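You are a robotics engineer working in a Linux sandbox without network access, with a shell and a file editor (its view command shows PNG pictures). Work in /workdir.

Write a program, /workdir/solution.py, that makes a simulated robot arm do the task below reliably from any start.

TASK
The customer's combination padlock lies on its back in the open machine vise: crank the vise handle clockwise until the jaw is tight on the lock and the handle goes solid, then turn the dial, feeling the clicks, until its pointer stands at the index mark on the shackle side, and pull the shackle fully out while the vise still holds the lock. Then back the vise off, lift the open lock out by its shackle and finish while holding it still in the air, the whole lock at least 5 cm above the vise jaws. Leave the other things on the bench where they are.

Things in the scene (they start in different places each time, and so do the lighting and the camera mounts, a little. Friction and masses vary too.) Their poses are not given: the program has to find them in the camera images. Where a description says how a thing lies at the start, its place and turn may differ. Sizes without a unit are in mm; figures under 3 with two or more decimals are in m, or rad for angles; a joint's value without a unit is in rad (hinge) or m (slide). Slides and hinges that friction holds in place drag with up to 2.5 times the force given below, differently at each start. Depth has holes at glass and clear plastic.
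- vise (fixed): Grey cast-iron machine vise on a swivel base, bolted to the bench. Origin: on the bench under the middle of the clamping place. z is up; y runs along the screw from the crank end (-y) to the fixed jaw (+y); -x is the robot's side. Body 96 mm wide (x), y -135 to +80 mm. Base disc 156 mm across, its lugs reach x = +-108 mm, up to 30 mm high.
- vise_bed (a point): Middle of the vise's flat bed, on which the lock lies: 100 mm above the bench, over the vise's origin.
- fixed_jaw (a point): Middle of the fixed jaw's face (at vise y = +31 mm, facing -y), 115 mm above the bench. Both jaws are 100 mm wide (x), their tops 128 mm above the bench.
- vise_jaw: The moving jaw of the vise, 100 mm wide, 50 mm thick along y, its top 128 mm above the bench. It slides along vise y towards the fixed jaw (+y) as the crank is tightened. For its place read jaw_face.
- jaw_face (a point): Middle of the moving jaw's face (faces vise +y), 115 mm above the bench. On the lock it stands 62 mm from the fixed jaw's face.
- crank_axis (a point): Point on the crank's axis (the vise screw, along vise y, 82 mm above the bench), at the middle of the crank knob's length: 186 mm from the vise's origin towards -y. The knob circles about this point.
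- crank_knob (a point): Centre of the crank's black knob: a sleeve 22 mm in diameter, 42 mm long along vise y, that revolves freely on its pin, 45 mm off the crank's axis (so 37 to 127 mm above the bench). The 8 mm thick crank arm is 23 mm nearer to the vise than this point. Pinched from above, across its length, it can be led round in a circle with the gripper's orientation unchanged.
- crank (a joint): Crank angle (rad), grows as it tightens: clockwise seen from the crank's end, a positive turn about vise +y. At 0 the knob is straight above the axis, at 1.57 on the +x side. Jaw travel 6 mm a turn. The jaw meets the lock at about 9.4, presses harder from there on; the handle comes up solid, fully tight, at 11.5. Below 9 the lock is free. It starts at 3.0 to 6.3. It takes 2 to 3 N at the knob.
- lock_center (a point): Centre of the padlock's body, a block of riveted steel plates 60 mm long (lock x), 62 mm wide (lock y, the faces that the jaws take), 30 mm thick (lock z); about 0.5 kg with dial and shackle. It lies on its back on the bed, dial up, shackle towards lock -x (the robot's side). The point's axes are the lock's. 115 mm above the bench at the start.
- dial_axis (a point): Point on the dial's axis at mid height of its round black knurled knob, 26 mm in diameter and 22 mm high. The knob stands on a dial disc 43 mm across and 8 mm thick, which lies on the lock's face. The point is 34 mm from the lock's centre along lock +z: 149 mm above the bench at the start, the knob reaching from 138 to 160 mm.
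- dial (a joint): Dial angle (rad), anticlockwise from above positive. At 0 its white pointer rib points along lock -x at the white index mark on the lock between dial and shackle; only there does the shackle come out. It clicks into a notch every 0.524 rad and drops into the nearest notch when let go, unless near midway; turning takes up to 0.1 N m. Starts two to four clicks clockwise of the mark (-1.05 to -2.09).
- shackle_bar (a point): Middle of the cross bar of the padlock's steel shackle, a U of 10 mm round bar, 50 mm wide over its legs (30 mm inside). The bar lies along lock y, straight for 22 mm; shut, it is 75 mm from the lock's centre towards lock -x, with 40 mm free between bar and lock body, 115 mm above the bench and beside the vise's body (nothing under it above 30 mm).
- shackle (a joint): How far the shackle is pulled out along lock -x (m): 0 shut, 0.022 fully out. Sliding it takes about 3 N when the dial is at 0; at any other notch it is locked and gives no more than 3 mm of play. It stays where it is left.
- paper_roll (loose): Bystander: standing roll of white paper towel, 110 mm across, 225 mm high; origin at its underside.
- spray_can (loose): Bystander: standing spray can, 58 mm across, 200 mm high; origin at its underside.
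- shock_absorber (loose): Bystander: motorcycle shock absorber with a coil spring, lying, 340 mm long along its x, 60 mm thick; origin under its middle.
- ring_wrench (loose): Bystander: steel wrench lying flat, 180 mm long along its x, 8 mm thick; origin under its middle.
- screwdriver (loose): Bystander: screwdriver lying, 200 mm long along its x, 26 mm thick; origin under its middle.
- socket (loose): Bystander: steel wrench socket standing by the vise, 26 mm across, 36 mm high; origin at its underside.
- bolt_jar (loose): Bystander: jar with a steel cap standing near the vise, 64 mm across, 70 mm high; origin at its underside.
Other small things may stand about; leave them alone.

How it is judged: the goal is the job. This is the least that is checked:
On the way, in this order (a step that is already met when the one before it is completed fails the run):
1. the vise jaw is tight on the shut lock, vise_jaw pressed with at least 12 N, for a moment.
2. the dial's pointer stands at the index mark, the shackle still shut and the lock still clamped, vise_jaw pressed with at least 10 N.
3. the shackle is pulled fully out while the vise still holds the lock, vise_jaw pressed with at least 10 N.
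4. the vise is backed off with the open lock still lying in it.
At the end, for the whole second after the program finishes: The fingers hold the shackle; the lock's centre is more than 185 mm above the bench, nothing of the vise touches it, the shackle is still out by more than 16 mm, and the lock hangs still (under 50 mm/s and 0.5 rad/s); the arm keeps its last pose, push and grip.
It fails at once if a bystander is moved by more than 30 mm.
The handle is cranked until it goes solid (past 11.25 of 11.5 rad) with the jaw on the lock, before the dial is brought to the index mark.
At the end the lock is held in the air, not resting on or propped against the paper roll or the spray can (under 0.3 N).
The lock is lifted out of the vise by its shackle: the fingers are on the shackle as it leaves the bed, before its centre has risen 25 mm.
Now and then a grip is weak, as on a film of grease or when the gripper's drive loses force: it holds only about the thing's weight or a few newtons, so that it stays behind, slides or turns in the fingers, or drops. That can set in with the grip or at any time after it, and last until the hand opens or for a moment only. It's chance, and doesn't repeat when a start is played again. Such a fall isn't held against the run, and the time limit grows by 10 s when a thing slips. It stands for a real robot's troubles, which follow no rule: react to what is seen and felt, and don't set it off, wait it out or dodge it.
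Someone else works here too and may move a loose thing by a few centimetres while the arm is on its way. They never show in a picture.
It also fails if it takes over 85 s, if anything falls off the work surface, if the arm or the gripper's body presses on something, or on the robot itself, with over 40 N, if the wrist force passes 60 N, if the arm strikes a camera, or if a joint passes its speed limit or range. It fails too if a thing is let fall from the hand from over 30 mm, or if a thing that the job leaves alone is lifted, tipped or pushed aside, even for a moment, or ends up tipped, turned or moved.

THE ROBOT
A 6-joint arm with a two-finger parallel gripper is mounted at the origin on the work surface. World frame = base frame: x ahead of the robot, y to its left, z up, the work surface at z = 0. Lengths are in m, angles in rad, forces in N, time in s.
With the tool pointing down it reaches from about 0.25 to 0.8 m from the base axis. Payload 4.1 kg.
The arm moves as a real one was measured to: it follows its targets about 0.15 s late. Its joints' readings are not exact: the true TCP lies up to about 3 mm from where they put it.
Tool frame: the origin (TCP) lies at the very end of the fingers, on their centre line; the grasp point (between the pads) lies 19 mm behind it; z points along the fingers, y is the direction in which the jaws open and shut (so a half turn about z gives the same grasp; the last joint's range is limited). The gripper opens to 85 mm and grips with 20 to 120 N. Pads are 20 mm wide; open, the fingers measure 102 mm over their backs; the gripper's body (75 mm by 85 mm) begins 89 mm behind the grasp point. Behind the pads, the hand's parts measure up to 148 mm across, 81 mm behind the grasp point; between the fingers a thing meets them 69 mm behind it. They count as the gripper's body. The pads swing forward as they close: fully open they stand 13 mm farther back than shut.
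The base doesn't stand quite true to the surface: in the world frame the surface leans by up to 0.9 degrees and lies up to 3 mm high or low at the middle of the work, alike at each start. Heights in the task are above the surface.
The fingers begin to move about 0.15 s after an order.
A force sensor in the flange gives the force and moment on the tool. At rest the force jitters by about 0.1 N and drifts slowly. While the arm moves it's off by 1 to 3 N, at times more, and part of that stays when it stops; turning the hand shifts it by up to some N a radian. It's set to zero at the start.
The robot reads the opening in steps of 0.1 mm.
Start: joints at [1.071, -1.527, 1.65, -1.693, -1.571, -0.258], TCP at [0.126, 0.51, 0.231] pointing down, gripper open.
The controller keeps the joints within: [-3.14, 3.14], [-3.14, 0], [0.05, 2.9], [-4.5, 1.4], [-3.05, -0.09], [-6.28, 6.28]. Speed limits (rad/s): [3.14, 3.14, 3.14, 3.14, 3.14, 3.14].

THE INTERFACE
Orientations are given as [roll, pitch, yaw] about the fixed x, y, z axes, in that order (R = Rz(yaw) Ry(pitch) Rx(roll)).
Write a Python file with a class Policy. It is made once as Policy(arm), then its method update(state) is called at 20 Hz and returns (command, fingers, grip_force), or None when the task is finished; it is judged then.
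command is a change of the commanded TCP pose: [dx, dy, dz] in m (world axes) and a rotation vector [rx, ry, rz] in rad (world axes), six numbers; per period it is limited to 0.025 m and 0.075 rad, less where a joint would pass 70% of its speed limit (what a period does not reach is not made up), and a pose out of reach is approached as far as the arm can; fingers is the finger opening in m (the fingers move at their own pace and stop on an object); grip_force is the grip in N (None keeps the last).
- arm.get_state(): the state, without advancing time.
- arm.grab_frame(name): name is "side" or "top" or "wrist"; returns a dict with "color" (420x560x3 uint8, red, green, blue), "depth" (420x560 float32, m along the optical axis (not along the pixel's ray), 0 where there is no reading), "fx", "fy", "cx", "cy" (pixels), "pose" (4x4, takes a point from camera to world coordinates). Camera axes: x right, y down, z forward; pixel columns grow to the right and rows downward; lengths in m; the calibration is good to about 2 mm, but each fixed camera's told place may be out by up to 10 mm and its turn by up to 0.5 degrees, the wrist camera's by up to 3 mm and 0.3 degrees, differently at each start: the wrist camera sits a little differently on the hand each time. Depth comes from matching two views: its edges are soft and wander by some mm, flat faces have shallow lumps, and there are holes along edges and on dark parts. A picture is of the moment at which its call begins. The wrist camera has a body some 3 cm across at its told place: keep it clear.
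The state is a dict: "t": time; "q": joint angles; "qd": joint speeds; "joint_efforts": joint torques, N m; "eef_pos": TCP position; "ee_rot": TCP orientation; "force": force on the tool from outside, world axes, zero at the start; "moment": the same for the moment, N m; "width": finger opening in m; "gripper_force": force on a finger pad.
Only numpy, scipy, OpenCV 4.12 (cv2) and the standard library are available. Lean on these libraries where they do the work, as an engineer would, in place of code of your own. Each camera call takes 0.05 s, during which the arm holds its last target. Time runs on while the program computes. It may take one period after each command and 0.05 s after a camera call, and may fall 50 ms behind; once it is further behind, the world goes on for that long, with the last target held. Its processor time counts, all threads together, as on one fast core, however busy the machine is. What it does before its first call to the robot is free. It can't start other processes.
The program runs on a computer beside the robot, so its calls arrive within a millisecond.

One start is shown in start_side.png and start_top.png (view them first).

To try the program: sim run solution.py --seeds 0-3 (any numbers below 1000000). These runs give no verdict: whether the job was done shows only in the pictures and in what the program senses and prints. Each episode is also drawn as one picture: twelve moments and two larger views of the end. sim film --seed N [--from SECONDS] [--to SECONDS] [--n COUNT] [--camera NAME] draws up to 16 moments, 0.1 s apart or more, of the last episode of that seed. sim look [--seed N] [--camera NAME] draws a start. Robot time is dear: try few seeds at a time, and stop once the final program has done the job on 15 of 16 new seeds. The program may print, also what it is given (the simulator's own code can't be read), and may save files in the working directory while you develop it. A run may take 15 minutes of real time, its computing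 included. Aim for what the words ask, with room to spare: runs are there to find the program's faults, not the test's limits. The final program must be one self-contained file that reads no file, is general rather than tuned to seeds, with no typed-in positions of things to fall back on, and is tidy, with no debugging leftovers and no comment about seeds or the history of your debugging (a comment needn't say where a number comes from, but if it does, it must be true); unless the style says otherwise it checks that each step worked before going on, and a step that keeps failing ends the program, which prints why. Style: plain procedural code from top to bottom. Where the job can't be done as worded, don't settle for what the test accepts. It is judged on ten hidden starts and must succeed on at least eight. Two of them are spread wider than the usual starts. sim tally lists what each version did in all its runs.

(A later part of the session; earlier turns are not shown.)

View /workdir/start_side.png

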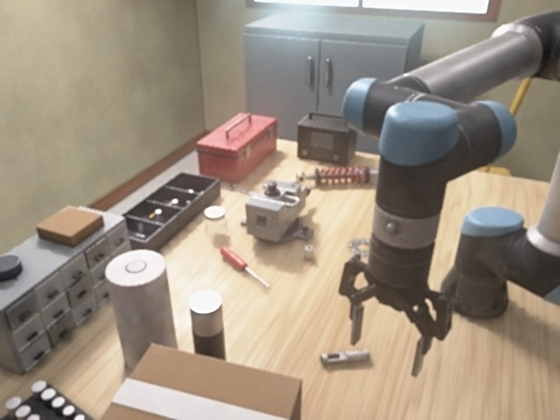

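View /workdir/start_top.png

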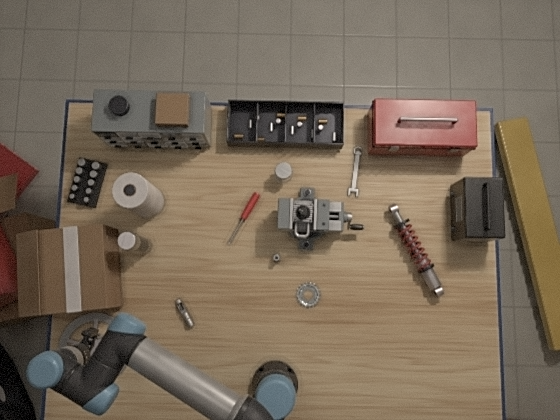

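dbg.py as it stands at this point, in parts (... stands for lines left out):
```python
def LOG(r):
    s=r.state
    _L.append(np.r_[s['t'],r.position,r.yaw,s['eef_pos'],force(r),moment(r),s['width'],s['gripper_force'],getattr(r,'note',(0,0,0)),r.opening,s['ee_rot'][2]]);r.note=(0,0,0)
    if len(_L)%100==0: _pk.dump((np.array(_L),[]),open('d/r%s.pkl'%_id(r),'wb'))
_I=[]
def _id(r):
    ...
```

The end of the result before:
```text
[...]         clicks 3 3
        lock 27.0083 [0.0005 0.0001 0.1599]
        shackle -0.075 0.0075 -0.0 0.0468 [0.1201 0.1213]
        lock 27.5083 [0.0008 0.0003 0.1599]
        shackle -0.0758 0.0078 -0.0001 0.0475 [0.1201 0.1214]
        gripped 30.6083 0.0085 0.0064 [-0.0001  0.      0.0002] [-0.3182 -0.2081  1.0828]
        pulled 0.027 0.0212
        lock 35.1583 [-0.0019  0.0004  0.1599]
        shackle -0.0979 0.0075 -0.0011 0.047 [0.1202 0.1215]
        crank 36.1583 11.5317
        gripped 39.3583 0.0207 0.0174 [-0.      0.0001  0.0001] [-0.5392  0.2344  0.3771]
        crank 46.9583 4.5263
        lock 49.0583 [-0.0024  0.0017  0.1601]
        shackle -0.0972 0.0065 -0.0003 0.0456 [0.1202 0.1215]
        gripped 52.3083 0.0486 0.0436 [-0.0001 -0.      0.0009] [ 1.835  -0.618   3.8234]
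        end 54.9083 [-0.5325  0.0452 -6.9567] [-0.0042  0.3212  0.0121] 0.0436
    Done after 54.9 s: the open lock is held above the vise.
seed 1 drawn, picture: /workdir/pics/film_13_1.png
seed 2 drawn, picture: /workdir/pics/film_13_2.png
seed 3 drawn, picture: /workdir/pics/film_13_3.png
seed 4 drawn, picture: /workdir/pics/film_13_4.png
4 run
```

```bash
cd /workdir; python3 -c "
import pickle,numpy as np,cv2
np.set_printoptions(suppress=True,precision=1,linewidth=220)
for i,t0,t1 in (('9751',33.1,36.3),('5509',30.6,33.6),('1270',34.3,36.9),('1372',32.6,35.1)):
  L,S=pickle.load(open('d/r%s.pkl'%i,'rb'))
  m=(L[:,0]>t0)&(L[:,0]<t1);print(i,L[m,17],np.hypot(L[m,11],L[m,12])/.288,sep='\n')
"; python3 plot.py 9751 52 58 d/a.png
```

View /workdir/d/a.png

View /workdir/pics/film_13_1.png

```text
9751
[ 1.1  1.2  4.   4.8  4.7  4.6  4.7  4.9  4.8  4.7  4.6  5.3  5.6  5.2  5.3  5.3  4.7  5.1  5.1  5.2  4.8  4.9  4.8  4.9  4.7  4.8  4.6  4.8  5.1  4.9  4.8  5.2  4.5  4.6  5.3  5.2  5.6  8.3 10.3 12.4 13.9 15.1 15.6
 15.1 15.  14.9 15.1 15.  14.7 14.9 14.8 14.8 14.9 15.1 15.3 15.  15.1 15.1  0.   0.   0.   0.   0.   0. ]
[ 1.5  1.6  4.4  4.9  4.9  4.9  4.9  4.9  4.9  4.9  4.8  4.8  4.9  4.9  4.8  4.9  4.9  4.9  4.8  4.8  4.8  4.8  4.8  4.8  4.8  4.8  4.8  4.8  4.8  4.8  4.8  4.8  4.8  4.8  4.8  4.8  5.6  8.3 10.4 12.3 14.1 15.4 15.9
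 15.3 15.2 15.2 15.2 15.1 15.2 15.2 15.2 15.4 15.4 15.4 15.5 15.5 15.5 15.5 15.3 12.4  7.7  5.   0.5  0.1]
5509
[-0.2  0.2  3.1  4.   4.   3.9  3.9  4.2  3.9  3.8  4.4  4.7  4.2  4.4  4.2  4.3  4.2  3.9  3.9  3.8  4.   3.7  3.8  4.   3.8  4.3  4.2  4.3  4.2  4.   4.   4.   4.1  4.1  4.1  4.2  4.1  3.9  3.7  6.8  8.4 10.3 12.
 13.7 14.9 15.5 15.7 15.8 15.6 15.7 15.8 15.8 15.6 16.  16.2  0.   0.   0.   0.   0. ]
[ 0.6  0.6  3.   4.2  4.2  4.1  4.1  4.1  4.2  4.1  4.2  4.1  4.1  4.1  4.2  4.2  4.2  4.2  4.1  4.1  4.1  4.1  4.1  4.1  4.1  4.1  4.2  4.2  4.1  4.1  4.1  4.1  4.1  4.1  4.1  4.1  4.1  4.1  4.1  6.7  8.8 10.7 12.5
 14.1 15.4 16.4 16.3 16.  15.9 16.  16.  16.  16.1 16.3 16.4 16.2 12.8  7.8  5.1  1. ]
1270
[ 0.2  3.4  6.6  6.4  6.2  6.3  6.4  6.4  6.6  6.8  6.5  6.2  6.6  5.9  6.4  6.7  6.4  6.5  6.9  6.5  6.8  6.6  6.5  6.8  6.4  6.7  6.9  6.7  6.9  7.   7.   6.9  7.   7.1  6.6  6.9  6.6  6.7  6.8  6.5  8.6 10.8 13.
 15.4 17.   0.   0.   0.   0.   0.   0. ]
[ 0.4  2.9  6.   6.   5.9  5.9  5.9  5.9  5.9  5.9  5.9  5.9  5.9  5.9  5.9  5.9  5.9  5.8  5.9  5.8  5.8  5.8  5.8  5.8  5.8  5.8  5.8  5.9  5.8  5.9  5.8  5.8  5.9  5.9  5.9  5.9  5.9  5.9  5.9  5.8  8.1 10.6 12.9
 15.  16.6 17.8 14.5 10.   7.3  0.2  0.1]
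1372
[ 0.   1.2  1.3  4.2  5.2  5.5  5.8  5.6  5.5  5.6  5.6  5.6  5.8  5.9  6.   5.6  5.8  5.2  5.9  5.9  5.4  5.5  5.5  5.7  5.7  5.5  5.5  5.4  5.7  6.   5.7  5.9  5.9  5.8  6.1  5.6  5.5  5.8  6.1  7.9 10.1 11.5 13.3
 14.6 16.   0.   0.   0.   0.   0. ]
[ 1.1  1.2  1.4  4.5  5.5  5.5  5.5  5.5  5.5  5.5  5.5  5.5  5.5  5.5  5.5  5.5  5.5  5.5  5.5  5.5  5.4  5.4  5.4  5.5  5.5  5.5  5.5  5.5  5.5  5.5  5.5  5.5  5.5  5.5  5.5  5.5  5.5  5.5  5.5  7.7  9.9 11.6 13.
 14.5 16.1 16.8 13.7  9.4  6.8  1.2]
```

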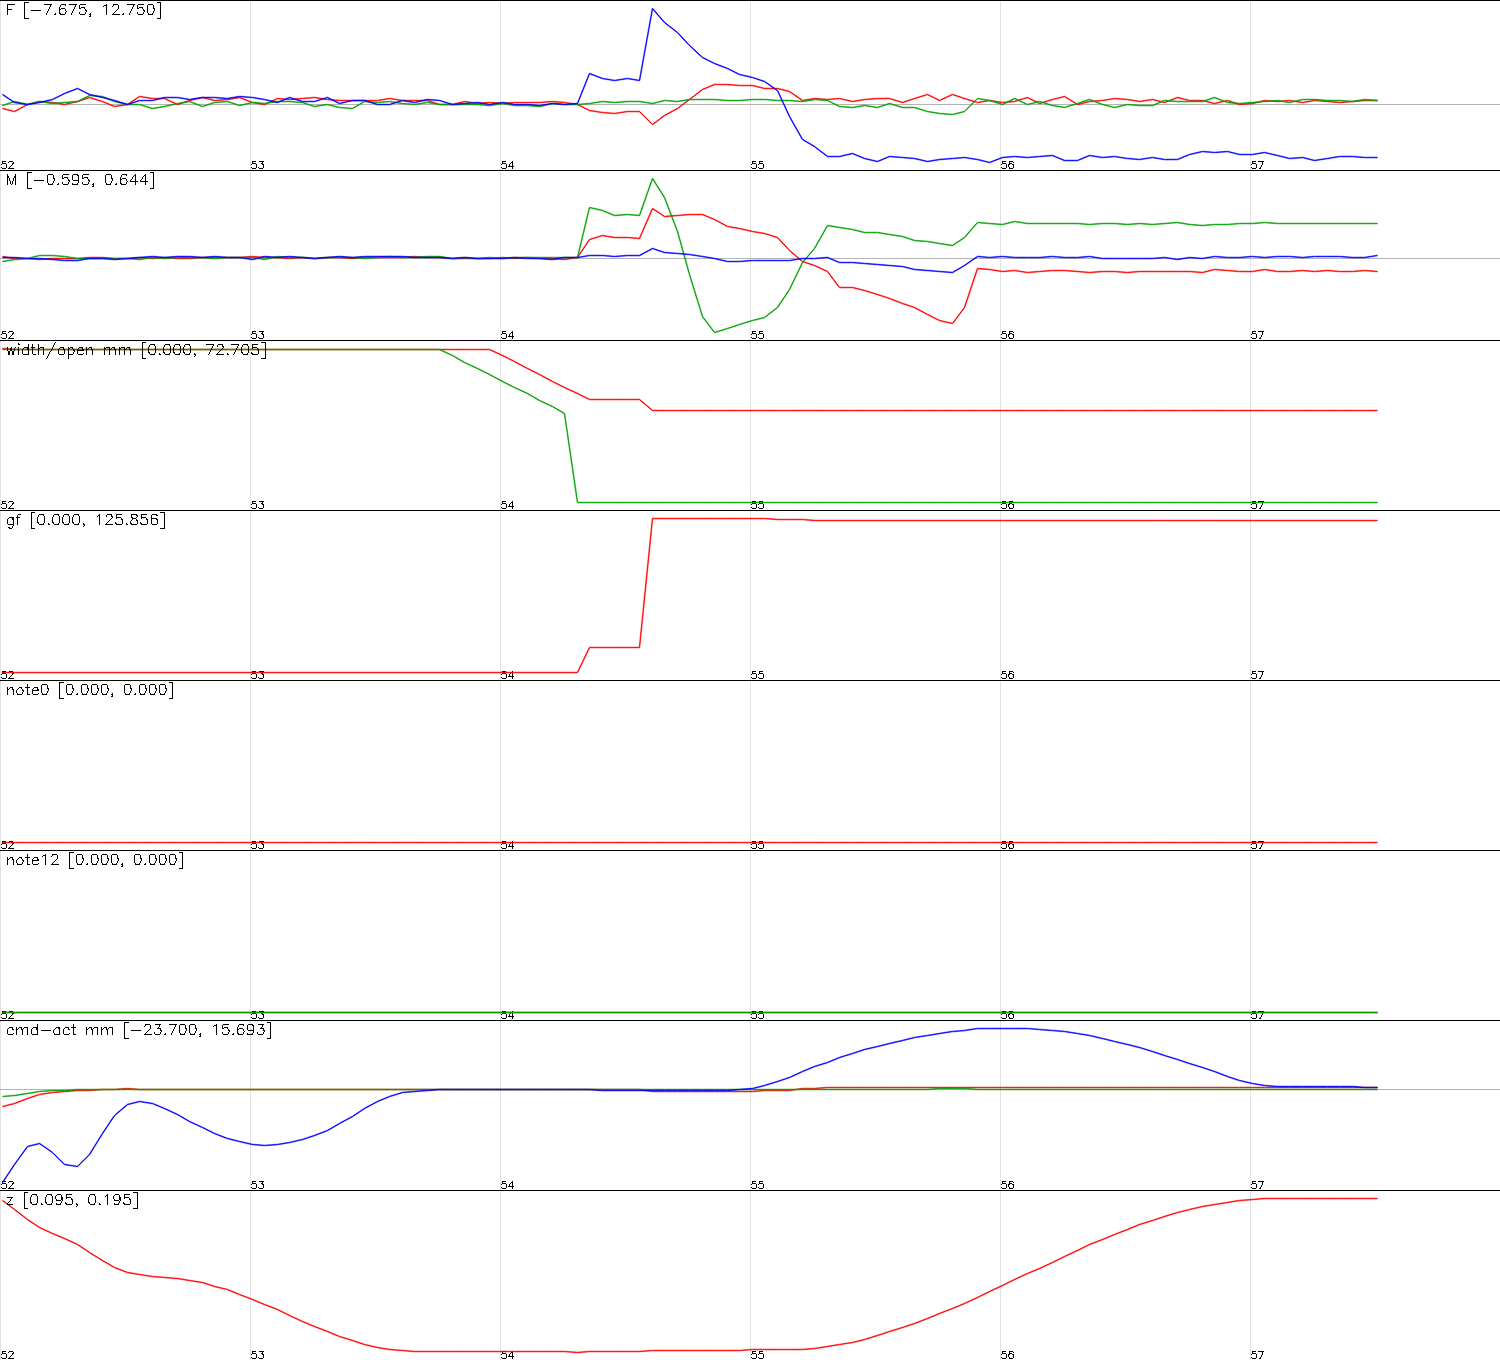

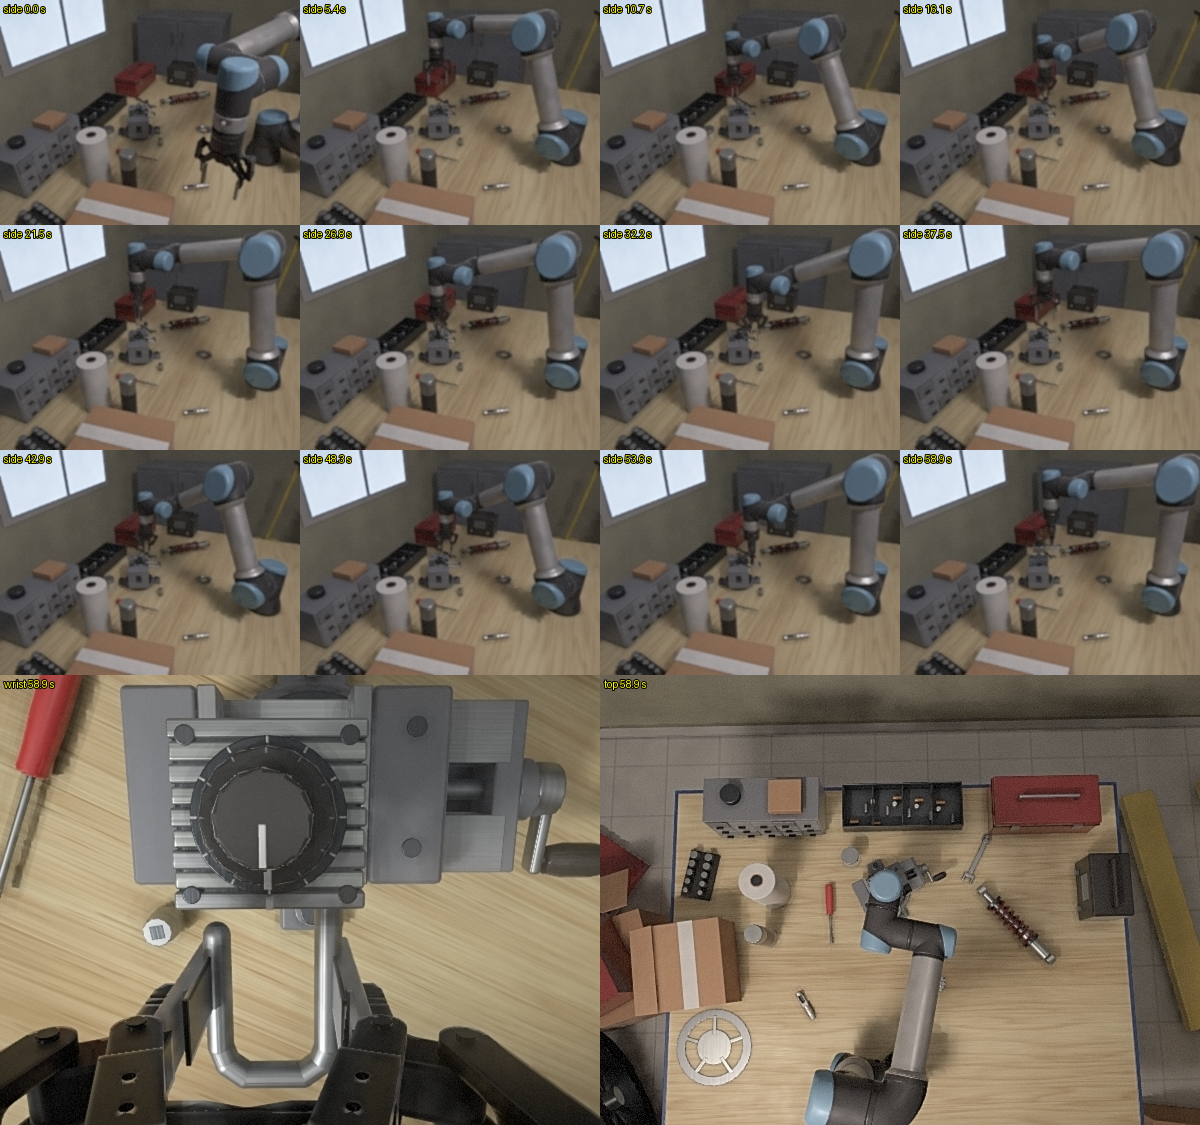

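```bash
cd /workdir; cat > src.py <<'E'
"""Clamp a combination padlock in a vise, dial it open, pull its shackle and lift it out.

The job is written as generators: every `yield` hands one 20 Hz command to the arm.
The hand always points down, so its pose is a position and a yaw; its jaws open along its y.
The vise's frame has its origin on the bench, y along the screw and -x on the robot's side.
"""
from types import SimpleNamespace

import cv2
import numpy as np
from scipy.optimize import least_squares
from scipy.spatial.transform import Rotation
from scipy.stats import binned_statistic

cv2.setNumThreads(1)

DT = 0.05
UP = np.array([0.0, 0.0, 1.0])
ANY = (-np.inf, np.inf)

# Vise
JAW_TOP = 0.128
JAW_HALF_WIDTH = 0.050
FIXED_JAW_Y = 0.031
FIXED_JAW_BACK_Y = 0.078
BED_TOP = 0.100
BODY_END_Y = -0.135
CRANK_Y = -0.186
CRANK_Z = 0.082
CRANK_RADIUS = 0.045
KNOB_DIAMETER = 0.022
JAW_TRAVEL = 0.006 / (2 * np.pi)    # per radian of the crank
CRANK_START = 4.65                  # middle of the range in which the crank starts
CRANK_TOUCH = 9.4
CRANK_SOLID = 11.5
CRANK_OPEN = 4.5

# Lock
LOCK_HALF_SIZE = np.array([0.030, 0.031, 0.015])
LOCK_Z = 0.115
LOCK_WEIGHT = 5.0
DIAL_TOP = 0.160
DIAL_DIAMETER = 0.026
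CLICK = np.pi / 6
SHACKLE_WIDTH = 0.050
BAR_DIAMETER = 0.010
BAR_SHUT = 0.075                    # from the lock's centre
SHACKLE_TRAVEL = 0.022

# Hand
OPEN = 0.085
FINGER_ROOM = 0.022                 # opening beyond a thing's width
PAD_FRONT = 0.009                   # from the pad's middle, as the depth picture shows it
PAD_SWING = 0.013
SENSOR_TO_TIP = 0.28
COMPLIANCE = 2.0e-5                 # m per period and N

# What is felt
SOLID_FORCE = 18.0
CLICK_TORQUE = 0.05
SHACKLE_STOP_FORCE = 10.0           # more than it takes to slide it, less than the vise holds

CLEAR_HEIGHT = 0.18
SEARCH_HEIGHT = 0.26
TRAVEL_HEIGHT = 0.30
HOLD_HEIGHT = JAW_TOP + 0.07        # of the lock's lowest point at the end
TRIES = 4


class StepFailed(Exception):
    """A step could not be done; the message says why."""


# ---------------------------------------------------------------- geometry

def rot_z(angle):
    return Rotation.from_euler("z", angle).as_matrix()


def wrap(angle):
    return (angle + np.pi) % (2 * np.pi) - np.pi


def level_frame(origin, yaw):
    return SimpleNamespace(origin=origin, yaw=yaw, axes=rot_z(yaw))


def to_world(frame, points):
    return frame.origin + np.asarray(points, float) @ frame.axes.T


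def to_local(frame, points):
    return (points - frame.origin) @ frame.axes


def shifted(frame, offset, turn=0.0):
    return level_frame(to_world(frame, offset), frame.yaw + turn)


def in_box(points, x, y, z):
    inside = np.ones(points.shape[:-1], bool)
    for axis, (low, high) in enumerate((x, y, z)):
        inside &= (points[..., axis] > low) & (points[..., axis] < high)
    return inside


def box_distance(*excess):
    """Signed distance to a box, given how far the points lie beyond it along each axis."""
    excess = np.array(excess)
    return np.linalg.norm(np.maximum(excess, 0), axis=0) + np.minimum(excess.max(axis=0), 0)


def lock_distances(local, pulled):
    """Signed distances of points in the lock's frame to its body with the dial, and to its shackle."""
    x, y, z = local.T
    radius = np.hypot(x, y)
    block = box_distance(*(abs(local) - LOCK_HALF_SIZE).T)
    disc = box_distance(radius - 0.0215, abs(z - 0.015) - 0.008)
    knob = box_distance(radius - DIAL_DIAMETER / 2, abs(z - 0.030) - 0.015)
    bend = 0.009
    beside = box_distance(-x - (BAR_SHUT + pulled - bend), abs(y) - 0.011) - bend
    shackle = np.sqrt(beside ** 2 + z ** 2 + np.maximum(x + LOCK_HALF_SIZE[0], 0) ** 2) - BAR_DIAMETER / 2
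    return np.minimum(block, np.minimum(disc, knob)), shackle


def lowest_point(lock):
    """Height of the lowest point of the lock, or a little less."""
    corners = (np.indices((2, 2, 2)).reshape(3, -1).T * 2 - 1) * LOCK_HALF_SIZE
    ends = [[0.0, 0.0, 0.045], [-BAR_SHUT - lock.pulled, 0.0, 0.0]]
    return min(to_world(lock, corners)[:, 2].min(), to_world(lock, ends)[:, 2].min() - 0.015)


# ---------------------------------------------------------------- seeing

def point_image(picture):
    """World position of every pixel, NaN where there is no depth."""
    depth = np.where(picture["depth"] > 0, picture["depth"], np.nan)
    rows, cols = np.indices(depth.shape)
    rays = np.dstack([(cols - picture["cx"]) / picture["fx"],
                      (rows - picture["cy"]) / picture["fy"], np.ones(depth.shape)])
    return (rays * depth[..., None]) @ picture["pose"][:3, :3].T + picture["pose"][:3, 3]


def surface_image(picture):
    """As point_image, without the false points that the soft edges of the depth leave in mid-air."""
    depth = cv2.medianBlur(picture["depth"], 3)
    jump = cv2.morphologyEx(depth, cv2.MORPH_GRADIENT, np.ones((3, 3), np.uint8))
    return point_image(dict(picture, depth=np.where(jump < 0.005, depth, 0.0)))


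def largest_patch(mask, what, least):
    """The mask's largest connected part, free of speckle."""
    kernel = np.ones((3, 3), np.uint8)
    clean = cv2.morphologyEx(mask.astype(np.uint8), cv2.MORPH_CLOSE, kernel)
    clean = cv2.morphologyEx(clean, cv2.MORPH_OPEN, kernel)
    count, labels, stats, _ = cv2.connectedComponentsWithStats(clean)
    areas = stats[1:, cv2.CC_STAT_AREA]
    if count < 2 or areas.max() < least:
        raise StepFailed(f"cannot see {what}")
    return mask & (labels == 1 + areas.argmax())


def outline(points, along, low, high):
    """Cut the points into 2 mm strips along x (0) or y (1); give each strip's place and two ends."""
    edges = np.arange(low, high, 0.002)
    if ((points[:, along] > edges[0]) & (points[:, along] < edges[-1])).sum() < 20:
        raise StepFailed("an edge is missing from the picture")
    first, last = (binned_statistic(points[:, along], points[:, 1 - along], how, edges).statistic
                   for how in ("min", "max"))
    seen = np.isfinite(first)
    return (edges[:-1] + 0.001)[seen], first[seen], last[seen]


def measure_camera_error(points, hand):
    """How far the wrist camera misplaces the open fingers, in the hand's level frame."""
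    local = to_local(hand, points)
    pads = [local[in_box(local, (-0.02, 0.02), side, (0.022, 0.042))] for side in ((-0.06, -0.03), (0.03, 0.06))]
    if min(len(pad) for pad in pads) < 200:
        raise StepFailed("cannot see the fingers")
    front = np.mean([np.percentile(pad[:, 0], 90) for pad in pads])
    sideways = np.mean([np.median(pad[:, 1]) for pad in pads])
    return np.clip([front - PAD_FRONT, sideways, 0.0], -0.004, 0.004)


def spot_vise(picture):
    """Rough frame of the vise: match its relief with the top camera's height map."""
    cell, corner, shape = 0.006, np.array([0.05, -0.66]), (160, 220)
    points = point_image(picture)
    points = points[in_box(points, (0.05, 1.0), (-0.66, 0.65), (-0.04, np.inf))]
    bench = np.median(points[:, 2])
    heights = np.zeros(shape, np.float32)
    cells = ((points[:, :2] - corner) / cell).astype(int)
    np.maximum.at(heights, tuple(cells.T), np.minimum(points[:, 2] - bench, 0.22))
    heights = cv2.medianBlur(heights, 3)

    half = 32
    grid = np.moveaxis(np.indices((2 * half + 1,) * 2) - half, 0, -1) * cell
    best_error, best = np.inf, None
    for yaw in np.radians(np.arange(-70, 71, 5)):
        x, y = np.moveaxis(grid @ rot_z(yaw)[:2, :2], -1, 0)
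        relief = np.zeros(x.shape, np.float32)
        relief[(abs(x) < JAW_HALF_WIDTH) & (y > BODY_END_Y) & (y < 0)] = BED_TOP
        relief[(abs(x) < JAW_HALF_WIDTH) & (y > -0.085) & (y < FIXED_JAW_BACK_Y)] = JAW_TOP
        relief[np.hypot(x, y) < DIAL_DIAMETER / 2] = DIAL_TOP
        window = ((abs(x) < 0.08) & (y > -0.16) & (y < 0.11)).astype(np.float32)
        errors = cv2.matchTemplate(heights, relief, cv2.TM_SQDIFF, mask=window) / window.sum()
        place = np.unravel_index(errors.argmin(), errors.shape)
        if errors[place] < best_error:
            centre = corner + (np.array(place) + half + 0.5) * cell
            best_error, best = errors[place], level_frame(np.r_[centre, 0.0], yaw)
    DBG('spot', np.sqrt(best_error), best.origin, best.yaw, bench)
    if best_error > 0.05 ** 2:
        raise StepFailed("nothing in the top picture looks like the vise")
    return best


def measure_vise(points, vise):
    """Exact frame of the vise, from the edges of its jaws and bed in a wrist picture."""
    local = to_local(vise, points)
    tops = local[in_box(local, (-0.03, 0.03), (-0.08, 0.07), (JAW_TOP - 0.018, JAW_TOP + 0.018))]
    if len(tops) < 1000:
        raise StepFailed("cannot see the vise's jaws")
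    vise = shifted(vise, UP * (np.median(tops[:, 2]) - JAW_TOP))
    local = to_local(vise, points)
    jaws = in_box(local, (-0.1, 0.1), (-0.13, 0.13), (JAW_TOP - 0.005, JAW_TOP + 0.005))
    jaws &= cv2.morphologyEx(jaws.astype(np.uint8), cv2.MORPH_OPEN, np.ones((3, 3), np.uint8)) > 0
    bed = in_box(local, (-0.1, 0.1), (-0.18, -0.06), (BED_TOP - 0.006, BED_TOP + 0.006))
    bed = largest_patch(bed, "the vise's bed", 1000)

    for _ in range(3):
        top, end = to_local(vise, points[jaws]), to_local(vise, points[bed])
        y, left, right = np.hstack([outline(top, 1, 0.036, 0.074), outline(top, 1, -0.080, -0.040),
                                    outline(end, 1, -0.130, -0.095)])
        whole = abs(right - left - 0.098) < 0.008
        if whole.sum() < 12:
            raise StepFailed("the vise's sides do not show")
        slope, middle = np.polyfit(y[whole], (left + right)[whole] / 2, 1)
        back = np.median(outline(top, 0, -0.04, 0.04)[2])
        x, front, _ = outline(end, 0, -0.044, 0.044)
        front = np.median(front[abs(x) > 0.022])
        along = (back - FIXED_JAW_BACK_Y + front - BODY_END_Y) / 2
        vise = shifted(vise, [middle, along, 0.0], -np.arctan(slope))
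    DBG('length', back - front, whole.sum())
    if abs(back - front - (FIXED_JAW_BACK_Y - BODY_END_Y)) > 0.01:
        raise StepFailed("the vise's length comes out wrong")
    return shifted(vise, UP * (np.median(top[abs(top[:, 1]) > 0.04, 2]) - JAW_TOP))


def measure_crank(points, vise):
    """The point about which the crank's knob circles, and the crank's angle within one turn."""
    local = to_local(vise, points)
    bed = in_box(local, (-0.06, 0.06), (-0.132, -0.1), (BED_TOP - 0.008, BED_TOP + 0.008))
    end = local[largest_patch(bed, "the end of the vise", 500)]
    _, left, right = outline(end, 1, -0.130, -0.110)
    axis = np.array([np.median(left + right) / 2, CRANK_Y, np.median(end[:, 2]) - BED_TOP + CRANK_Z])

    local = local - axis
    reach = CRANK_RADIUS + KNOB_DIAMETER
    near = local[in_box(local, (-reach, reach), (-0.013, 0.013), (-reach + 0.008, reach))][:, ::2]
    angles = np.linspace(0, 2 * np.pi, 120, endpoint=False)
    centres = CRANK_RADIUS * np.c_[np.sin(angles), np.cos(angles)]
    offsets = near[None] - centres[:, None]
    on_knob = (abs(np.linalg.norm(offsets, axis=2) - KNOB_DIAMETER / 2) < 0.003) & (offsets[..., 1] > 0.003)
    best = on_knob.sum(axis=1).argmax()
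    if on_knob[best].sum() < 60:
        raise StepFailed("cannot see the crank's knob")
    skin = near[on_knob[best]]
    centre = least_squares(lambda c: np.linalg.norm(skin - c, axis=1) - KNOB_DIAMETER / 2,
                           centres[best], loss="soft_l1", f_scale=0.001, x_scale=0.001).x
    DBG('knob', len(skin), np.hypot(*centre), axis)
    return to_world(vise, axis), np.arctan2(*centre)


def measure_dial(points, vise):
    """Middle of the top of the dial's knob."""
    local = to_local(vise, points)
    high = in_box(local, (-0.07, 0.07), (-0.04, 0.04), (DIAL_TOP - 0.008, DIAL_TOP + 0.01))
    top = points[largest_patch(high, "the dial", 300)]
    hull = cv2.moments(cv2.convexHull((top[:, :2] * 1000).astype(np.float32)))
    return np.r_[np.array([hull["m10"], hull["m01"]]) / hull["m00"] / 1000, np.median(top[:, 2])]


def measure_pointer(picture, dial, vise):
    """The dial's angle, from the white rib on top of its knob."""
    grid = np.moveaxis(np.indices((97, 97)) - 48, 0, -1) * 0.00025
    spots = dial + grid @ vise.axes[:, :2].T
    seen = (spots - picture["pose"][:3, 3]) @ picture["pose"][:3, :3]
    cols = picture["fx"] * seen[..., 0] / seen[..., 2] + picture["cx"]
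    rows = picture["fy"] * seen[..., 1] / seen[..., 2] + picture["cy"]
    grey = cv2.remap(cv2.cvtColor(picture["color"], cv2.COLOR_RGB2GRAY),
                     cols.astype(np.float32), rows.astype(np.float32), cv2.INTER_LINEAR)
    face = np.linalg.norm(grid, axis=2) < 0.0115
    dark, white = np.percentile(grey[face], [50, 98])
    rib = grid[largest_patch(face & (grey > (dark + white) / 2), "the dial's pointer", 100)]
    spread, axes = np.linalg.eigh(np.cov(rib.T))
    if spread[1] < 5 * spread[0]:
        raise StepFailed("the dial's pointer is not clear")
    direction = axes[:, 1] * np.sign(axes[:, 1] @ rib.mean(axis=0))
    DBG('pointer', dark, white, len(rib), spread[1] / spread[0], np.arctan2(-direction[1], -direction[0]) / CLICK)
    return np.arctan2(-direction[1], -direction[0])


def measure_bar(points, lock):
    """Middle of the shackle's cross bar, in the frame of the lock lying in the vise."""
    local = to_local(lock, points)
    level = in_box(local, (-0.115, -0.036), (-0.029, 0.029), (-0.001, 0.009))
    shackle = local[largest_patch(level, "the shackle", 300)]
    _, outer, inner = outline(shackle, 1, -0.008, 0.009)
    x = np.median(outer + inner) / 2
    _, left, right = outline(shackle, 0, x + 0.012, x + 0.032)
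    DBG('bar', x, np.median(left + right) / 2)
    return np.array([x, np.median(left + right) / 2, 0.0])


def fit_lock(points, origin, axes):
    """Fit the lock's shape to the points from a first guess of its pose."""
    def posed(change):
        return SimpleNamespace(origin=origin + change[:3], pulled=change[6],
                               axes=Rotation.from_rotvec(change[3:6]).as_matrix() @ axes)

    def distances(change):
        return lock_distances(to_local(posed(change), points), change[6])

    def errors(change):
        return np.r_[np.minimum(*distances(change)), 0.2 * (change[6] - SHACKLE_TRAVEL)]

    change = least_squares(errors, np.r_[np.zeros(6), SHACKLE_TRAVEL], loss="soft_l1", f_scale=0.002,
                           x_scale=[0.01] * 3 + [0.2] * 3 + [0.01], ftol=1e-3, max_nfev=20).x
    lock = posed(change)
    on_body, on_shackle = abs(np.array(distances(change))) < 0.0025
    lock.match = (on_body | on_shackle).mean() if (on_shackle & ~on_body).mean() > 0.04 else 0.0
    return lock


def lock_guesses(points, last_seen):
    """First guesses of the lock's pose: where it last was, then every face up along the points' length."""
    yield last_seen.origin, last_seen.axes
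    spread = np.linalg.eigh(np.cov(points[:, :2].T))[1][:, 1]
    along = rot_z(np.arctan2(spread[1], spread[0]))
    for turned in Rotation.create_group("O").as_matrix():
        axes = along @ turned
        yield np.median(points, axis=0) + 0.008 * axes[:, 0] - 0.02 * UP, axes


def locate_lock(points, scene):
    """Pose of the open lock however it lies, on the vise or beside it; None if it is not in view."""
    local = to_local(scene.vise, points)
    jaw_face = FIXED_JAW_Y - 2 * LOCK_HALF_SIZE[1] - JAW_TRAVEL * (CRANK_TOUCH - scene.crank)
    width, jaw_heights = (-0.055, 0.055), (0.0, JAW_TOP + 0.005)
    vise = (in_box(local, width, (-0.17, 0.085), (0.0, BED_TOP + 0.005))
            | in_box(local, width, (FIXED_JAW_Y - 0.003, 0.085), jaw_heights)
            | in_box(local, width, (jaw_face - 0.056, jaw_face + 0.003), jaw_heights)
            | in_box(local, (-0.112, 0.112), (-0.022, 0.022), (0.0, 0.034))
            | ((np.hypot(local[..., 0], local[..., 1]) < 0.082) & (local[..., 2] < 0.034)))
    loose = in_box(local, (-0.3, 0.3), (-0.2, 0.2), (0.012, SEARCH_HEIGHT - 0.005)) & ~vise
    loose &= cv2.morphologyEx(loose.astype(np.uint8), cv2.MORPH_OPEN, np.ones((2, 2), np.uint8)) > 0
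    count, labels = cv2.connectedComponents(cv2.dilate(loose.astype(np.uint8), np.ones((15, 15), np.uint8)))
    things = [points[loose & (labels == label)] for label in range(1, count)]
    things = sorted((thing for thing in things if len(thing) > 1000),
                    key=lambda thing: np.linalg.norm(thing.mean(axis=0) - scene.lock.origin))
    for thing in things[:3]:
        sample = thing[::len(thing) // 300]
        best = None
        for origin, axes in lock_guesses(sample, scene.lock):
            lock = fit_lock(sample, origin, axes)
            best = lock if best is None or lock.match > best.match else best
            if best.match > 0.95:
                break
        DBG('thing', len(thing), best.match, to_local(scene.vise, best.origin), Rotation.from_matrix(scene.vise.axes.T @ best.axes).as_euler('xyz'), best.pulled)
        if best.match > 0.7:
            return best
    return None


def choose_grasp(points, lock, yaw):
    """The best pinch on the shackle that leaves room for the hand: place, yaw, width and depth."""
    bar_x = -BAR_SHUT - lock.pulled
    leg_y = np.copysign((SHACKLE_WIDTH - BAR_DIAMETER) / 2, lock.axes[2, 1])
    along_legs = np.linspace(-0.058, min(bar_x + 0.016, -0.058), 7)
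    both_legs = [([x, 0.0, 0.0], 1, SHACKLE_WIDTH) for x in along_legs]
    upper_leg = [([x, leg_y, 0.0], 2, BAR_DIAMETER) for x in along_legs if abs(lock.axes[2, 1]) > 0.7]
    cross_bar = [([bar_x, 0.0, 0.0], 0, BAR_DIAMETER)]
    points = points[np.linalg.norm(points[..., :2] - lock.origin[:2], axis=-1) < 0.2]
    points = points[points[:, 2] < SEARCH_HEIGHT]
    for pinches in (both_legs, upper_leg, cross_bar):
        for depth in (0.019, 0.009):
            for place, axis, width in pinches:
                across = lock.axes[:, axis]
                if abs(across[2]) > 0.45:
                    continue
                turn = wrap(2 * (np.arctan2(-across[0], across[1]) - yaw)) / 2
                hand = level_frame(to_world(lock, place), yaw + turn)
                local = to_local(hand, points)
                local[:, :2] = abs(local[:, :2])
                inner, outer = width / 2 + 0.006, (width + FINGER_ROOM) / 2
                blocked = (in_box(local, (0.0, 0.015), (inner, outer + 0.012), (-depth - 0.003, np.inf))
                           | in_box(local, (0.0, 0.022), (inner, outer + 0.035), (0.048 - depth, np.inf))
                           | in_box(local, (0.0, 0.042), (0.0, outer + 0.038), (0.085 - depth, np.inf)))
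                if blocked.sum() < 10 and hand.origin[2] > depth:
                    DBG('grasp', place, axis, depth, blocked.sum())
                    return hand.origin, hand.yaw, width, depth
    raise StepFailed("there is no room for the fingers at the shackle")


# ---------------------------------------------------------------- moving and feeling

def tick(robot, position=None, yaw=None):
    """One control period, with the commanded pose moved to the given one."""
    position = robot.position if position is None else position
    yaw = robot.yaw if yaw is None else yaw
    command = np.r_[position - robot.position, 0.0, 0.0, yaw - robot.yaw]
    robot.position, robot.yaw = position, yaw
    LOG(robot)
    yield command, robot.opening, robot.grip


def wait(robot, seconds):
    for _ in range(round(seconds / DT)):
        yield from tick(robot)


def halt(robot):
    """Take the command back to where the hand is now."""
    here = np.array(robot.state["eef_pos"])
    for _ in range(3):
        gap = here - robot.position
        yield from tick(robot, robot.position + gap * min(1.0, 0.02 / max(np.linalg.norm(gap), 1e-9)))


def zero_sensor(robot):
    robot.force_zero, robot.moment_zero = np.array(robot.state["force"]), np.array(robot.state["moment"])


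def force(robot):
    return robot.state["force"] - robot.force_zero


def moment(robot):
    return robot.state["moment"] - robot.moment_zero


def side_load(robot):
    """Level force on the fingertips, taken from the moment, which drifts less than the force reading."""
    return np.cross(UP, moment(robot)) / SENSOR_TO_TIP


def give_way(push):
    """The step by which the hand yields to a force in one period."""
    size = np.linalg.norm(push)
    return push / max(size, 1e-9) * np.clip((size - 1.5) * COMPLIANCE, 0.0, 0.001)


def ramp(seconds):
    """Progress from 0 to 1, one value a period, starting and ending at rest."""
    count = max(3, int(np.ceil(seconds / DT)))
    return (1 - np.cos(np.pi * np.arange(1, count + 1) / count)) / 2


def move(robot, goal, yaw=None, speed=0.25, limit=25.0):
    """Straight move at the given mean speed; stops and fails if the hand runs into something."""
    start, start_yaw = robot.position, robot.yaw
    turn = 0.0 if yaw is None else yaw - start_yaw
    distance = np.linalg.norm(goal - start)
    zero_sensor(robot)
    for share in ramp(max(distance / speed, abs(turn) / 0.9, 1.6 * np.sqrt(distance))):
        yield from tick(robot, start + share * (goal - start), start_yaw + share * turn)
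        if np.linalg.norm(force(robot)) > limit:
            yield from halt(robot)
            raise StepFailed("the hand ran into something")


def rise(robot, height):
    if robot.position[2] < height - 0.001:
        yield from move(robot, np.r_[robot.position[:2], height], limit=45.0)


def wrist_picture(robot):
    """A wrist picture whose pose is corrected by where the camera first saw the fingers."""
    state = robot.arm.get_state()
    picture = robot.arm.grab_frame("wrist")
    if robot.camera_error is None:
        robot.camera_error = measure_camera_error(point_image(picture), level_frame(state["eef_pos"], robot.yaw))
        DBG('cam', robot.camera_error)
    pose = np.array(picture["pose"])
    pose[:3, 3] -= rot_z(robot.yaw) @ robot.camera_error
    SAVE(robot, dict(picture, pose=pose))
    return dict(picture, pose=pose)


def look(robot, vise, place, turn):
    """Take a wrist picture with the open hand at a place and turn in the vise's frame."""
    yield from rise(robot, vise.origin[2] + CLEAR_HEIGHT)
    robot.opening = OPEN
    yield from move(robot, to_world(vise, place), vise.yaw + turn)
    yield from wait(robot, 0.3)
    if np.linalg.norm(robot.state["eef_pos"] - robot.position) > 0.004:
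        # The controller cut part of the move and does not make it up: count from where the hand is.
        yield from wait(robot, 0.3)
        robot.position = np.array(robot.state["eef_pos"])
        robot.yaw += wrap(robot.state["ee_rot"][2] - robot.yaw)
        DBG('RESYNC')
    return wrist_picture(robot)


def pinch(robot, point, yaw, width, depth, grip, speed=0.05):
    """Come down on a thing and grip it, with the point `depth` behind the fingertips."""
    goal = point - UP * (depth + PAD_SWING * (width / OPEN) ** 2)
    robot.opening, robot.grip = width + FINGER_ROOM, 20.0
    yield from move(robot, np.r_[point[:2], max(point[2] + 0.03, CLEAR_HEIGHT)], yaw)
    yield from move(robot, point + UP * 0.02)
    yield from move(robot, goal, speed=speed, limit=10.0)
    yield from wait(robot, 0.3)
    zero_sensor(robot)

    # Close gently, letting the first finger that touches draw the hand to the middle.
    across = rot_z(yaw)[:, 1]
    widths = []
    while len(widths) < 10 or (abs(widths[-5] - widths[-1]) > 0.0003 and len(widths) < 50):
        robot.opening = robot.opening - 0.003 if robot.opening > width - 0.006 else 0.0
        yield from tick(robot, robot.position + give_way(across * (force(robot) @ across)))
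        widths.append(robot.state["width"])
    robot.holding = True
    if abs(widths[-1] - width) > 0.006:
        raise StepFailed("the fingers did not close on the thing")
    robot.opening, robot.grip = 0.0, grip
    for _ in range(8):
        yield from tick(robot, robot.position + give_way(force(robot)))
    robot.held_width = robot.state["width"]
    DBG('gripped', robot.state['t'], widths[-1], robot.held_width, robot.state['gripper_force'], (robot.position - goal) @ rot_z(robot.yaw))


def grip_changed(robot):
    return abs(robot.state["width"] - robot.held_width) > 0.003


def release(robot):
    if robot.holding:
        robot.opening, robot.holding = min(robot.state["width"] + FINGER_ROOM + 0.004, OPEN), False
        yield from wait(robot, 0.45)


# ---------------------------------------------------------------- the vise

def find_vise(robot, scene):
    rough = scene.vise or spot_vise(robot.arm.grab_frame("top"))
    yield from rise(robot, TRAVEL_HEIGHT)
    picture = yield from look(robot, rough, [0.0, -0.04, TRAVEL_HEIGHT], np.pi / 2)
    scene.vise = measure_vise(point_image(picture), rough)
    DBG('vise', scene.vise.origin, scene.vise.yaw)


def look_at_crank(robot, scene):
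    """Update the crank's axis and angle, taking the turn nearest to the angle last known."""
    picture = yield from look(robot, scene.vise, [0.0, -0.2, CLEAR_HEIGHT], np.pi / 2)
    scene.crank_axis, angle = measure_crank(point_image(picture), scene.vise)
    scene.crank += wrap(angle - scene.crank)
    DBG('crank', robot.state['t'], scene.crank)


def knob_offset(vise, angle):
    return CRANK_RADIUS * (np.sin(angle) * vise.axes[:, 0] + np.cos(angle) * UP)


def wind(robot, scene, goal):
    """Lead the knob round towards the goal angle and let go. True if the handle went solid."""
    vise = scene.vise
    # A little towards the knob's free end, so that the fingers pass clear of the hub.
    knob = scene.crank_axis + knob_offset(vise, scene.crank) - 0.005 * vise.axes[:, 1]
    yield from pinch(robot, knob, vise.yaw + np.pi / 2, KNOB_DIAMETER, depth=0.017, grip=70.0)
    centre = robot.position - knob_offset(vise, scene.crank)
    sense, angle, speed, solid = np.sign(goal - scene.crank), scene.crank, 0.0, False
    while sense * (goal - angle) > 0 and not solid:
        x, _, z = (robot.state["eef_pos"] - centre) @ vise.axes
        scene.crank = angle + wrap(np.arctan2(x, z) - angle)
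        forward = sense * knob_offset(vise, scene.crank + np.pi / 2) / CRANK_RADIUS
        resistance = -force(robot) @ forward
        binding = force(robot) + resistance * forward
        robot.note = (scene.crank, resistance, np.linalg.norm(binding))
        if grip_changed(robot) or np.linalg.norm(binding) > 25.0:
            yield from halt(robot)
            raise StepFailed("the crank's knob slipped in the fingers")
        solid = resistance > SOLID_FORCE
        remaining = CRANK_SOLID - 0.1 - angle if sense > 0 else angle - goal
        speed = min(speed + 0.15, np.clip(3.0 * remaining, 0.14, 1.5))
        angle += sense * speed * DT
        centre = centre + give_way(binding)
        if not solid:
            yield from tick(robot, centre + knob_offset(vise, angle))
    DBG('wound', robot.state['t'], solid, scene.crank)
    yield from halt(robot)
    yield from release(robot)
    return solid


def tighten_vise(robot, scene):
    yield from look_at_crank(robot, scene)
    solid = yield from wind(robot, scene, CRANK_SOLID + 0.3)
    yield from look_at_crank(robot, scene)
    if not solid or scene.crank < CRANK_SOLID - 0.12:
        raise StepFailed("the handle did not come up solid at the end of its travel")


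def open_vise(robot, scene):
    loose = CRANK_OPEN + 2.0
    yield from look_at_crank(robot, scene)
    if scene.crank > loose:
        yield from wind(robot, scene, CRANK_OPEN)
        yield from look_at_crank(robot, scene)
    if scene.crank > loose:
        raise StepFailed("the vise is not backed off")


# ---------------------------------------------------------------- the dial and the shackle

def look_at_lock(robot, scene, turn):
    """Update the frame of the clamped lock; give the dial's angle and the place of the shackle's bar."""
    vise = scene.vise
    picture = yield from look(robot, vise, [-0.02, 0.0, 0.2] - 0.04 * rot_z(turn)[:, 0], turn)
    points = point_image(picture)
    dial = measure_dial(points, vise)
    scene.lock = level_frame(dial - UP * (DIAL_TOP - LOCK_Z), vise.yaw)
    DBG('lock', robot.state['t'], to_local(vise, scene.lock.origin))
    return measure_pointer(picture, dial, vise), measure_bar(points, scene.lock)


def turn_dial(robot, turn):
    """Turn the gripped dial and count the clicks: at each the torque swings from resisting to helping."""
    start, sense = robot.yaw, np.sign(turn)
    clicks, climbing, extreme = 0, True, 0.0
    for share in np.r_[ramp(abs(turn) / 0.75), np.ones(6)]:
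        resistance = -sense * moment(robot)[2]
        extreme = max(extreme, resistance) if climbing else min(extreme, resistance)
        if abs(resistance - extreme) > CLICK_TORQUE:
            clicks += climbing
            climbing, extreme = not climbing, resistance
        robot.note = (clicks, resistance, 0)
        yield from tick(robot, robot.position + give_way(side_load(robot)), start + share * turn)
    return clicks


def set_dial(robot, scene):
    pointer, _ = yield from look_at_lock(robot, scene, np.pi / 4)
    if abs(pointer) > CLICK / 4:
        clicks = round(abs(pointer) / CLICK)
        top = to_world(scene.lock, UP * (DIAL_TOP - LOCK_Z))
        yield from pinch(robot, top, scene.vise.yaw + np.pi / 2 + pointer, DIAL_DIAMETER, depth=0.016, grip=50.0)
        felt = yield from turn_dial(robot, -pointer)
        DBG('clicks', felt, clicks)
        if felt < clicks:
            raise StepFailed(f"felt {felt} of {clicks} clicks")
        yield from release(robot)
        pointer, _ = yield from look_at_lock(robot, scene, np.pi / 2)
    if abs(pointer) > CLICK / 4:
        raise StepFailed("the pointer does not stand at the index mark")


def pull_shackle(robot, scene):
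    _, bar = yield from look_at_lock(robot, scene, np.pi / 2)
    yield from pinch(robot, to_world(scene.lock, bar), robot.yaw, BAR_DIAMETER, depth=0.010, grip=40.0)
    outward = -scene.lock.axes[:, 0]
    start, to_go = robot.position, BAR_SHUT + SHACKLE_TRAVEL + bar[0]
    pulled, stopped = 0.0, False
    while not stopped and pulled < to_go + 0.006:
        step = 0.001 if pulled < to_go - 0.004 else 0.00025
        binding = force(robot) - outward * (force(robot) @ outward)
        yield from tick(robot, robot.position + step * outward + give_way(binding))
        pulled = (robot.position - start) @ outward
        stopped = -side_load(robot) @ outward > SHACKLE_STOP_FORCE
        robot.note = (pulled, -side_load(robot) @ outward, 0)
    DBG('pulled', pulled, to_go, stopped)
    yield from halt(robot)
    yield from release(robot)
    _, bar = yield from look_at_lock(robot, scene, np.pi / 2)
    if not stopped or -bar[0] < BAR_SHUT + SHACKLE_TRAVEL - 0.003:
        raise StepFailed("the shackle did not come out to its stop")


# ---------------------------------------------------------------- lifting

def find_lock(robot, scene):
    """Look for the loose lock over the vise and then to either side; give the points seen."""
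    yield from rise(robot, scene.vise.origin[2] + SEARCH_HEIGHT)
    for x in (-0.02, -0.15, 0.15):
        picture = yield from look(robot, scene.vise, [x, 0.0, SEARCH_HEIGHT + 0.01], 0.0)
        points = surface_image(picture)
        lock = locate_lock(points, scene)
        if lock is not None:
            scene.lock = lock
            return points
    raise StepFailed("cannot find the lock")


def lift_path(robot, scene):
    """Up midway between the jaws and, once clear of them, over the bed, which would catch the lock."""
    vise, start = scene.vise, robot.position
    height = vise.origin[2] + HOLD_HEIGHT - lowest_point(scene.lock)
    x, y, _ = to_local(vise, (start + scene.lock.origin) / 2)
    midway = -JAW_TRAVEL * (CRANK_TOUCH - scene.crank) / 2
    lifted = height * ramp(1.0 + 8.0 * height)
    return start + np.c_[np.clip(-x, -0.04, 0.04) * np.interp(lifted, [height - 0.055, height], [0, 1]),
                         np.clip(midway - y, -0.003, 0.003) * np.interp(lifted, [0.0, 0.006], [0, 1]),
                         lifted] @ vise.axes.T


def put_back(robot, path):
    """Go back down the path until the lock rests on something."""
    for point in path[path[:, 2] < robot.position[2]][::-1]:
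        for stop in np.linspace(robot.position, point, 2 + int(np.linalg.norm(point - robot.position) / 0.002))[1:]:
            if force(robot)[2] > 4.0:
                yield from halt(robot)
                return
            yield from tick(robot, stop)
    yield from wait(robot, 0.2)


def fingers_empty(robot):
    return robot.state["width"] < max(robot.held_width - 0.02, 0.0005)


def hold_still(robot):
    """Wait until the lock's weight hangs steadily in the fingers."""
    moments = []
    for _ in range(80):
        yield from tick(robot)
        if fingers_empty(robot):
            raise StepFailed("the lock fell from the fingers")
        moments.append(moment(robot))
        if len(moments) > 10 and np.ptp(moments[-6:], axis=0).max() < 0.03:
            return
    raise StepFailed("the lock does not come to rest")


def lock_in_place(robot, lock, start):
    """Whether the wrist camera sees the lock where the hand, having gripped it at `start`, should have it."""
    points = surface_image(wrist_picture(robot)).reshape(-1, 3)
    local = to_local(lock, points - (robot.state["eef_pos"] - start))
    local = local[in_box(local, (-0.036, 0.045), (-0.045, 0.045), (-0.03, 0.06))]
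    on_lock = abs(lock_distances(local, lock.pulled)[0]) < 0.006
    DBG('in place', len(local), on_lock.mean() if len(local) else 0)
    return len(local) > 2000 and on_lock.mean() > 0.8


def lift_lock(robot, scene):
    points = yield from find_lock(robot, scene)
    lock = scene.lock
    place, yaw, width, depth = choose_grasp(points, lock, robot.yaw)
    yield from pinch(robot, place, yaw, width, depth, grip=120.0, speed=0.035)
    start, path = robot.position, lift_path(robot, scene)

    # The lock sticks out from the fingers; if its moment fades, it has turned or slid in them.
    expected = np.cross(lock.origin - place, -LOCK_WEIGHT * UP)
    slipping = 0
    for point in path:
        yield from tick(robot, point)
        lifted = robot.state["eef_pos"][2] - start[2]
        sagging = lifted > 0.006 and np.linalg.norm(expected) > 0.15 and moment(robot) @ expected < 0.4 * expected @ expected
        slipping = slipping + 1 if sagging or grip_changed(robot) else 0
        robot.note = (lifted, moment(robot) @ expected / (expected @ expected), 0)
        caught = np.linalg.norm(force(robot)) > 25.0
        if caught or (slipping > 1 and lifted < 0.065):
            yield from halt(robot)
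            if not fingers_empty(robot):
                yield from put_back(robot, path)
            raise StepFailed("the lock caught on something" if caught else "the lock slipped in the fingers")

    yield from hold_still(robot)
    if not lock_in_place(robot, lock, start):
        print("The lock has turned in the fingers; raising it until it clears the vise even hanging down.")
        yield from rise(robot, scene.vise.origin[2] + HOLD_HEIGHT + 0.12)
        yield from hold_still(robot)
    DBG('end', robot.state['t'], force(robot), moment(robot) @ scene.vise.axes, robot.state['width'], lock.pulled)


# ---------------------------------------------------------------- the job

def job(robot):
    scene = SimpleNamespace(vise=None, lock=None, crank=CRANK_START, crank_axis=None)
    DBG_SCENE(scene)
    for step in (find_vise, tighten_vise, set_dial, pull_shackle, open_vise, lift_lock):
        for attempt in range(1, TRIES + 1):
            try:
                yield from step(robot, scene)
                break
            except StepFailed as trouble:
                print(f"{robot.state['t']:.1f} s, {step.__name__}, try {attempt}: {trouble}")
                yield from release(robot)
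        else:
            print(f"Giving up: {step.__name__} keeps failing.")
            return
    print(f"Done after {robot.state['t']:.1f} s: the open lock is held above the vise.")


class Policy:
    def __init__(self, arm):
        state = arm.get_state()
        self.robot = SimpleNamespace(
            arm=arm, state=state, position=np.array(state["eef_pos"]), yaw=state["ee_rot"][2],
            opening=OPEN, grip=20.0, holding=False, held_width=0.0,
            force_zero=np.zeros(3), moment_zero=np.zeros(3), camera_error=None)
        self.commands = job(self.robot)

    def update(self, state):
        self.robot.state = state
        return FIN(next(self.commands, None), self.robot)
E
sed -i 's/^def SAVE.*/_SC=[]\ndef DBG_SCENE(s): _SC.append(s)\ndef SAVE(r,p): _S.append((r.state["t"],p,dict(vars(_SC[0])),r.position,r.yaw))/; s/np.array(_L),\[\])/np.array(_L),_S)/; s/if len(_L)%100==0/if False/' dbg.py
cat src.py dbg.py > dev.py
cat > t.py <<'E'
import time,pickle
from dev import *
for i in ('9751','5509','1270','1372'):
    L,S=pickle.load(open('d/r%s.pkl'%i,'rb'))
    v=level_frame(S[-1][2].origin,S[-1][2].yaw)
    for k in (0,-2):
        sc=SimpleNamespace(vise=v,crank=4.5,lock=shifted(v,[0,0,.115]))
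        t=time.time();P=surface_image(S[k][1]);lock=locate_lock(P,sc);print(time.time()-t)
        g=choose_grasp(P,lock,v.yaw);print(to_local(v,g[0]),g[1]-v.yaw,lowest_point(lock)-v.origin[2],time.time()-t)
    sc.lock=shifted(v,[0.1,0,.015],2)
    t=time.time();locate_lock(P,sc);print('cold',time.time()-t)
E
python3 t.py
```

```text
    thing 4873 0.977 [-0.0049 -0.0012  0.1151] [ 0.0023 -0.0008  0.0086] -0.0006
0.15539765357971191
    grasp [-0.058  0.     0.   ] 1 0.019 0
[-0.0629 -0.0017  0.115 ] 0.00863106295163063 0.09998393286171174 0.17363786697387695
    thing 11126 0.9734 [-0.0084  0.0008  0.1146] [0.0177 0.0035 0.0131] 0.0211
0.04520082473754883
Traceback (most recent call last):
  File "/workdir/t.py", line 9, in <module>
    g=choose_grasp(P,lock,v.yaw);print(to_local(v,g[0]),g[1]-v.yaw,lowest_point(lock)-v.origin[2],time.time()-t)
  File "/workdir/dev.py", line 402, in choose_grasp
    raise StepFailed("there is no room for the fingers at the shackle")
dev.StepFailed: there is no room for the fingers at the shackle
```

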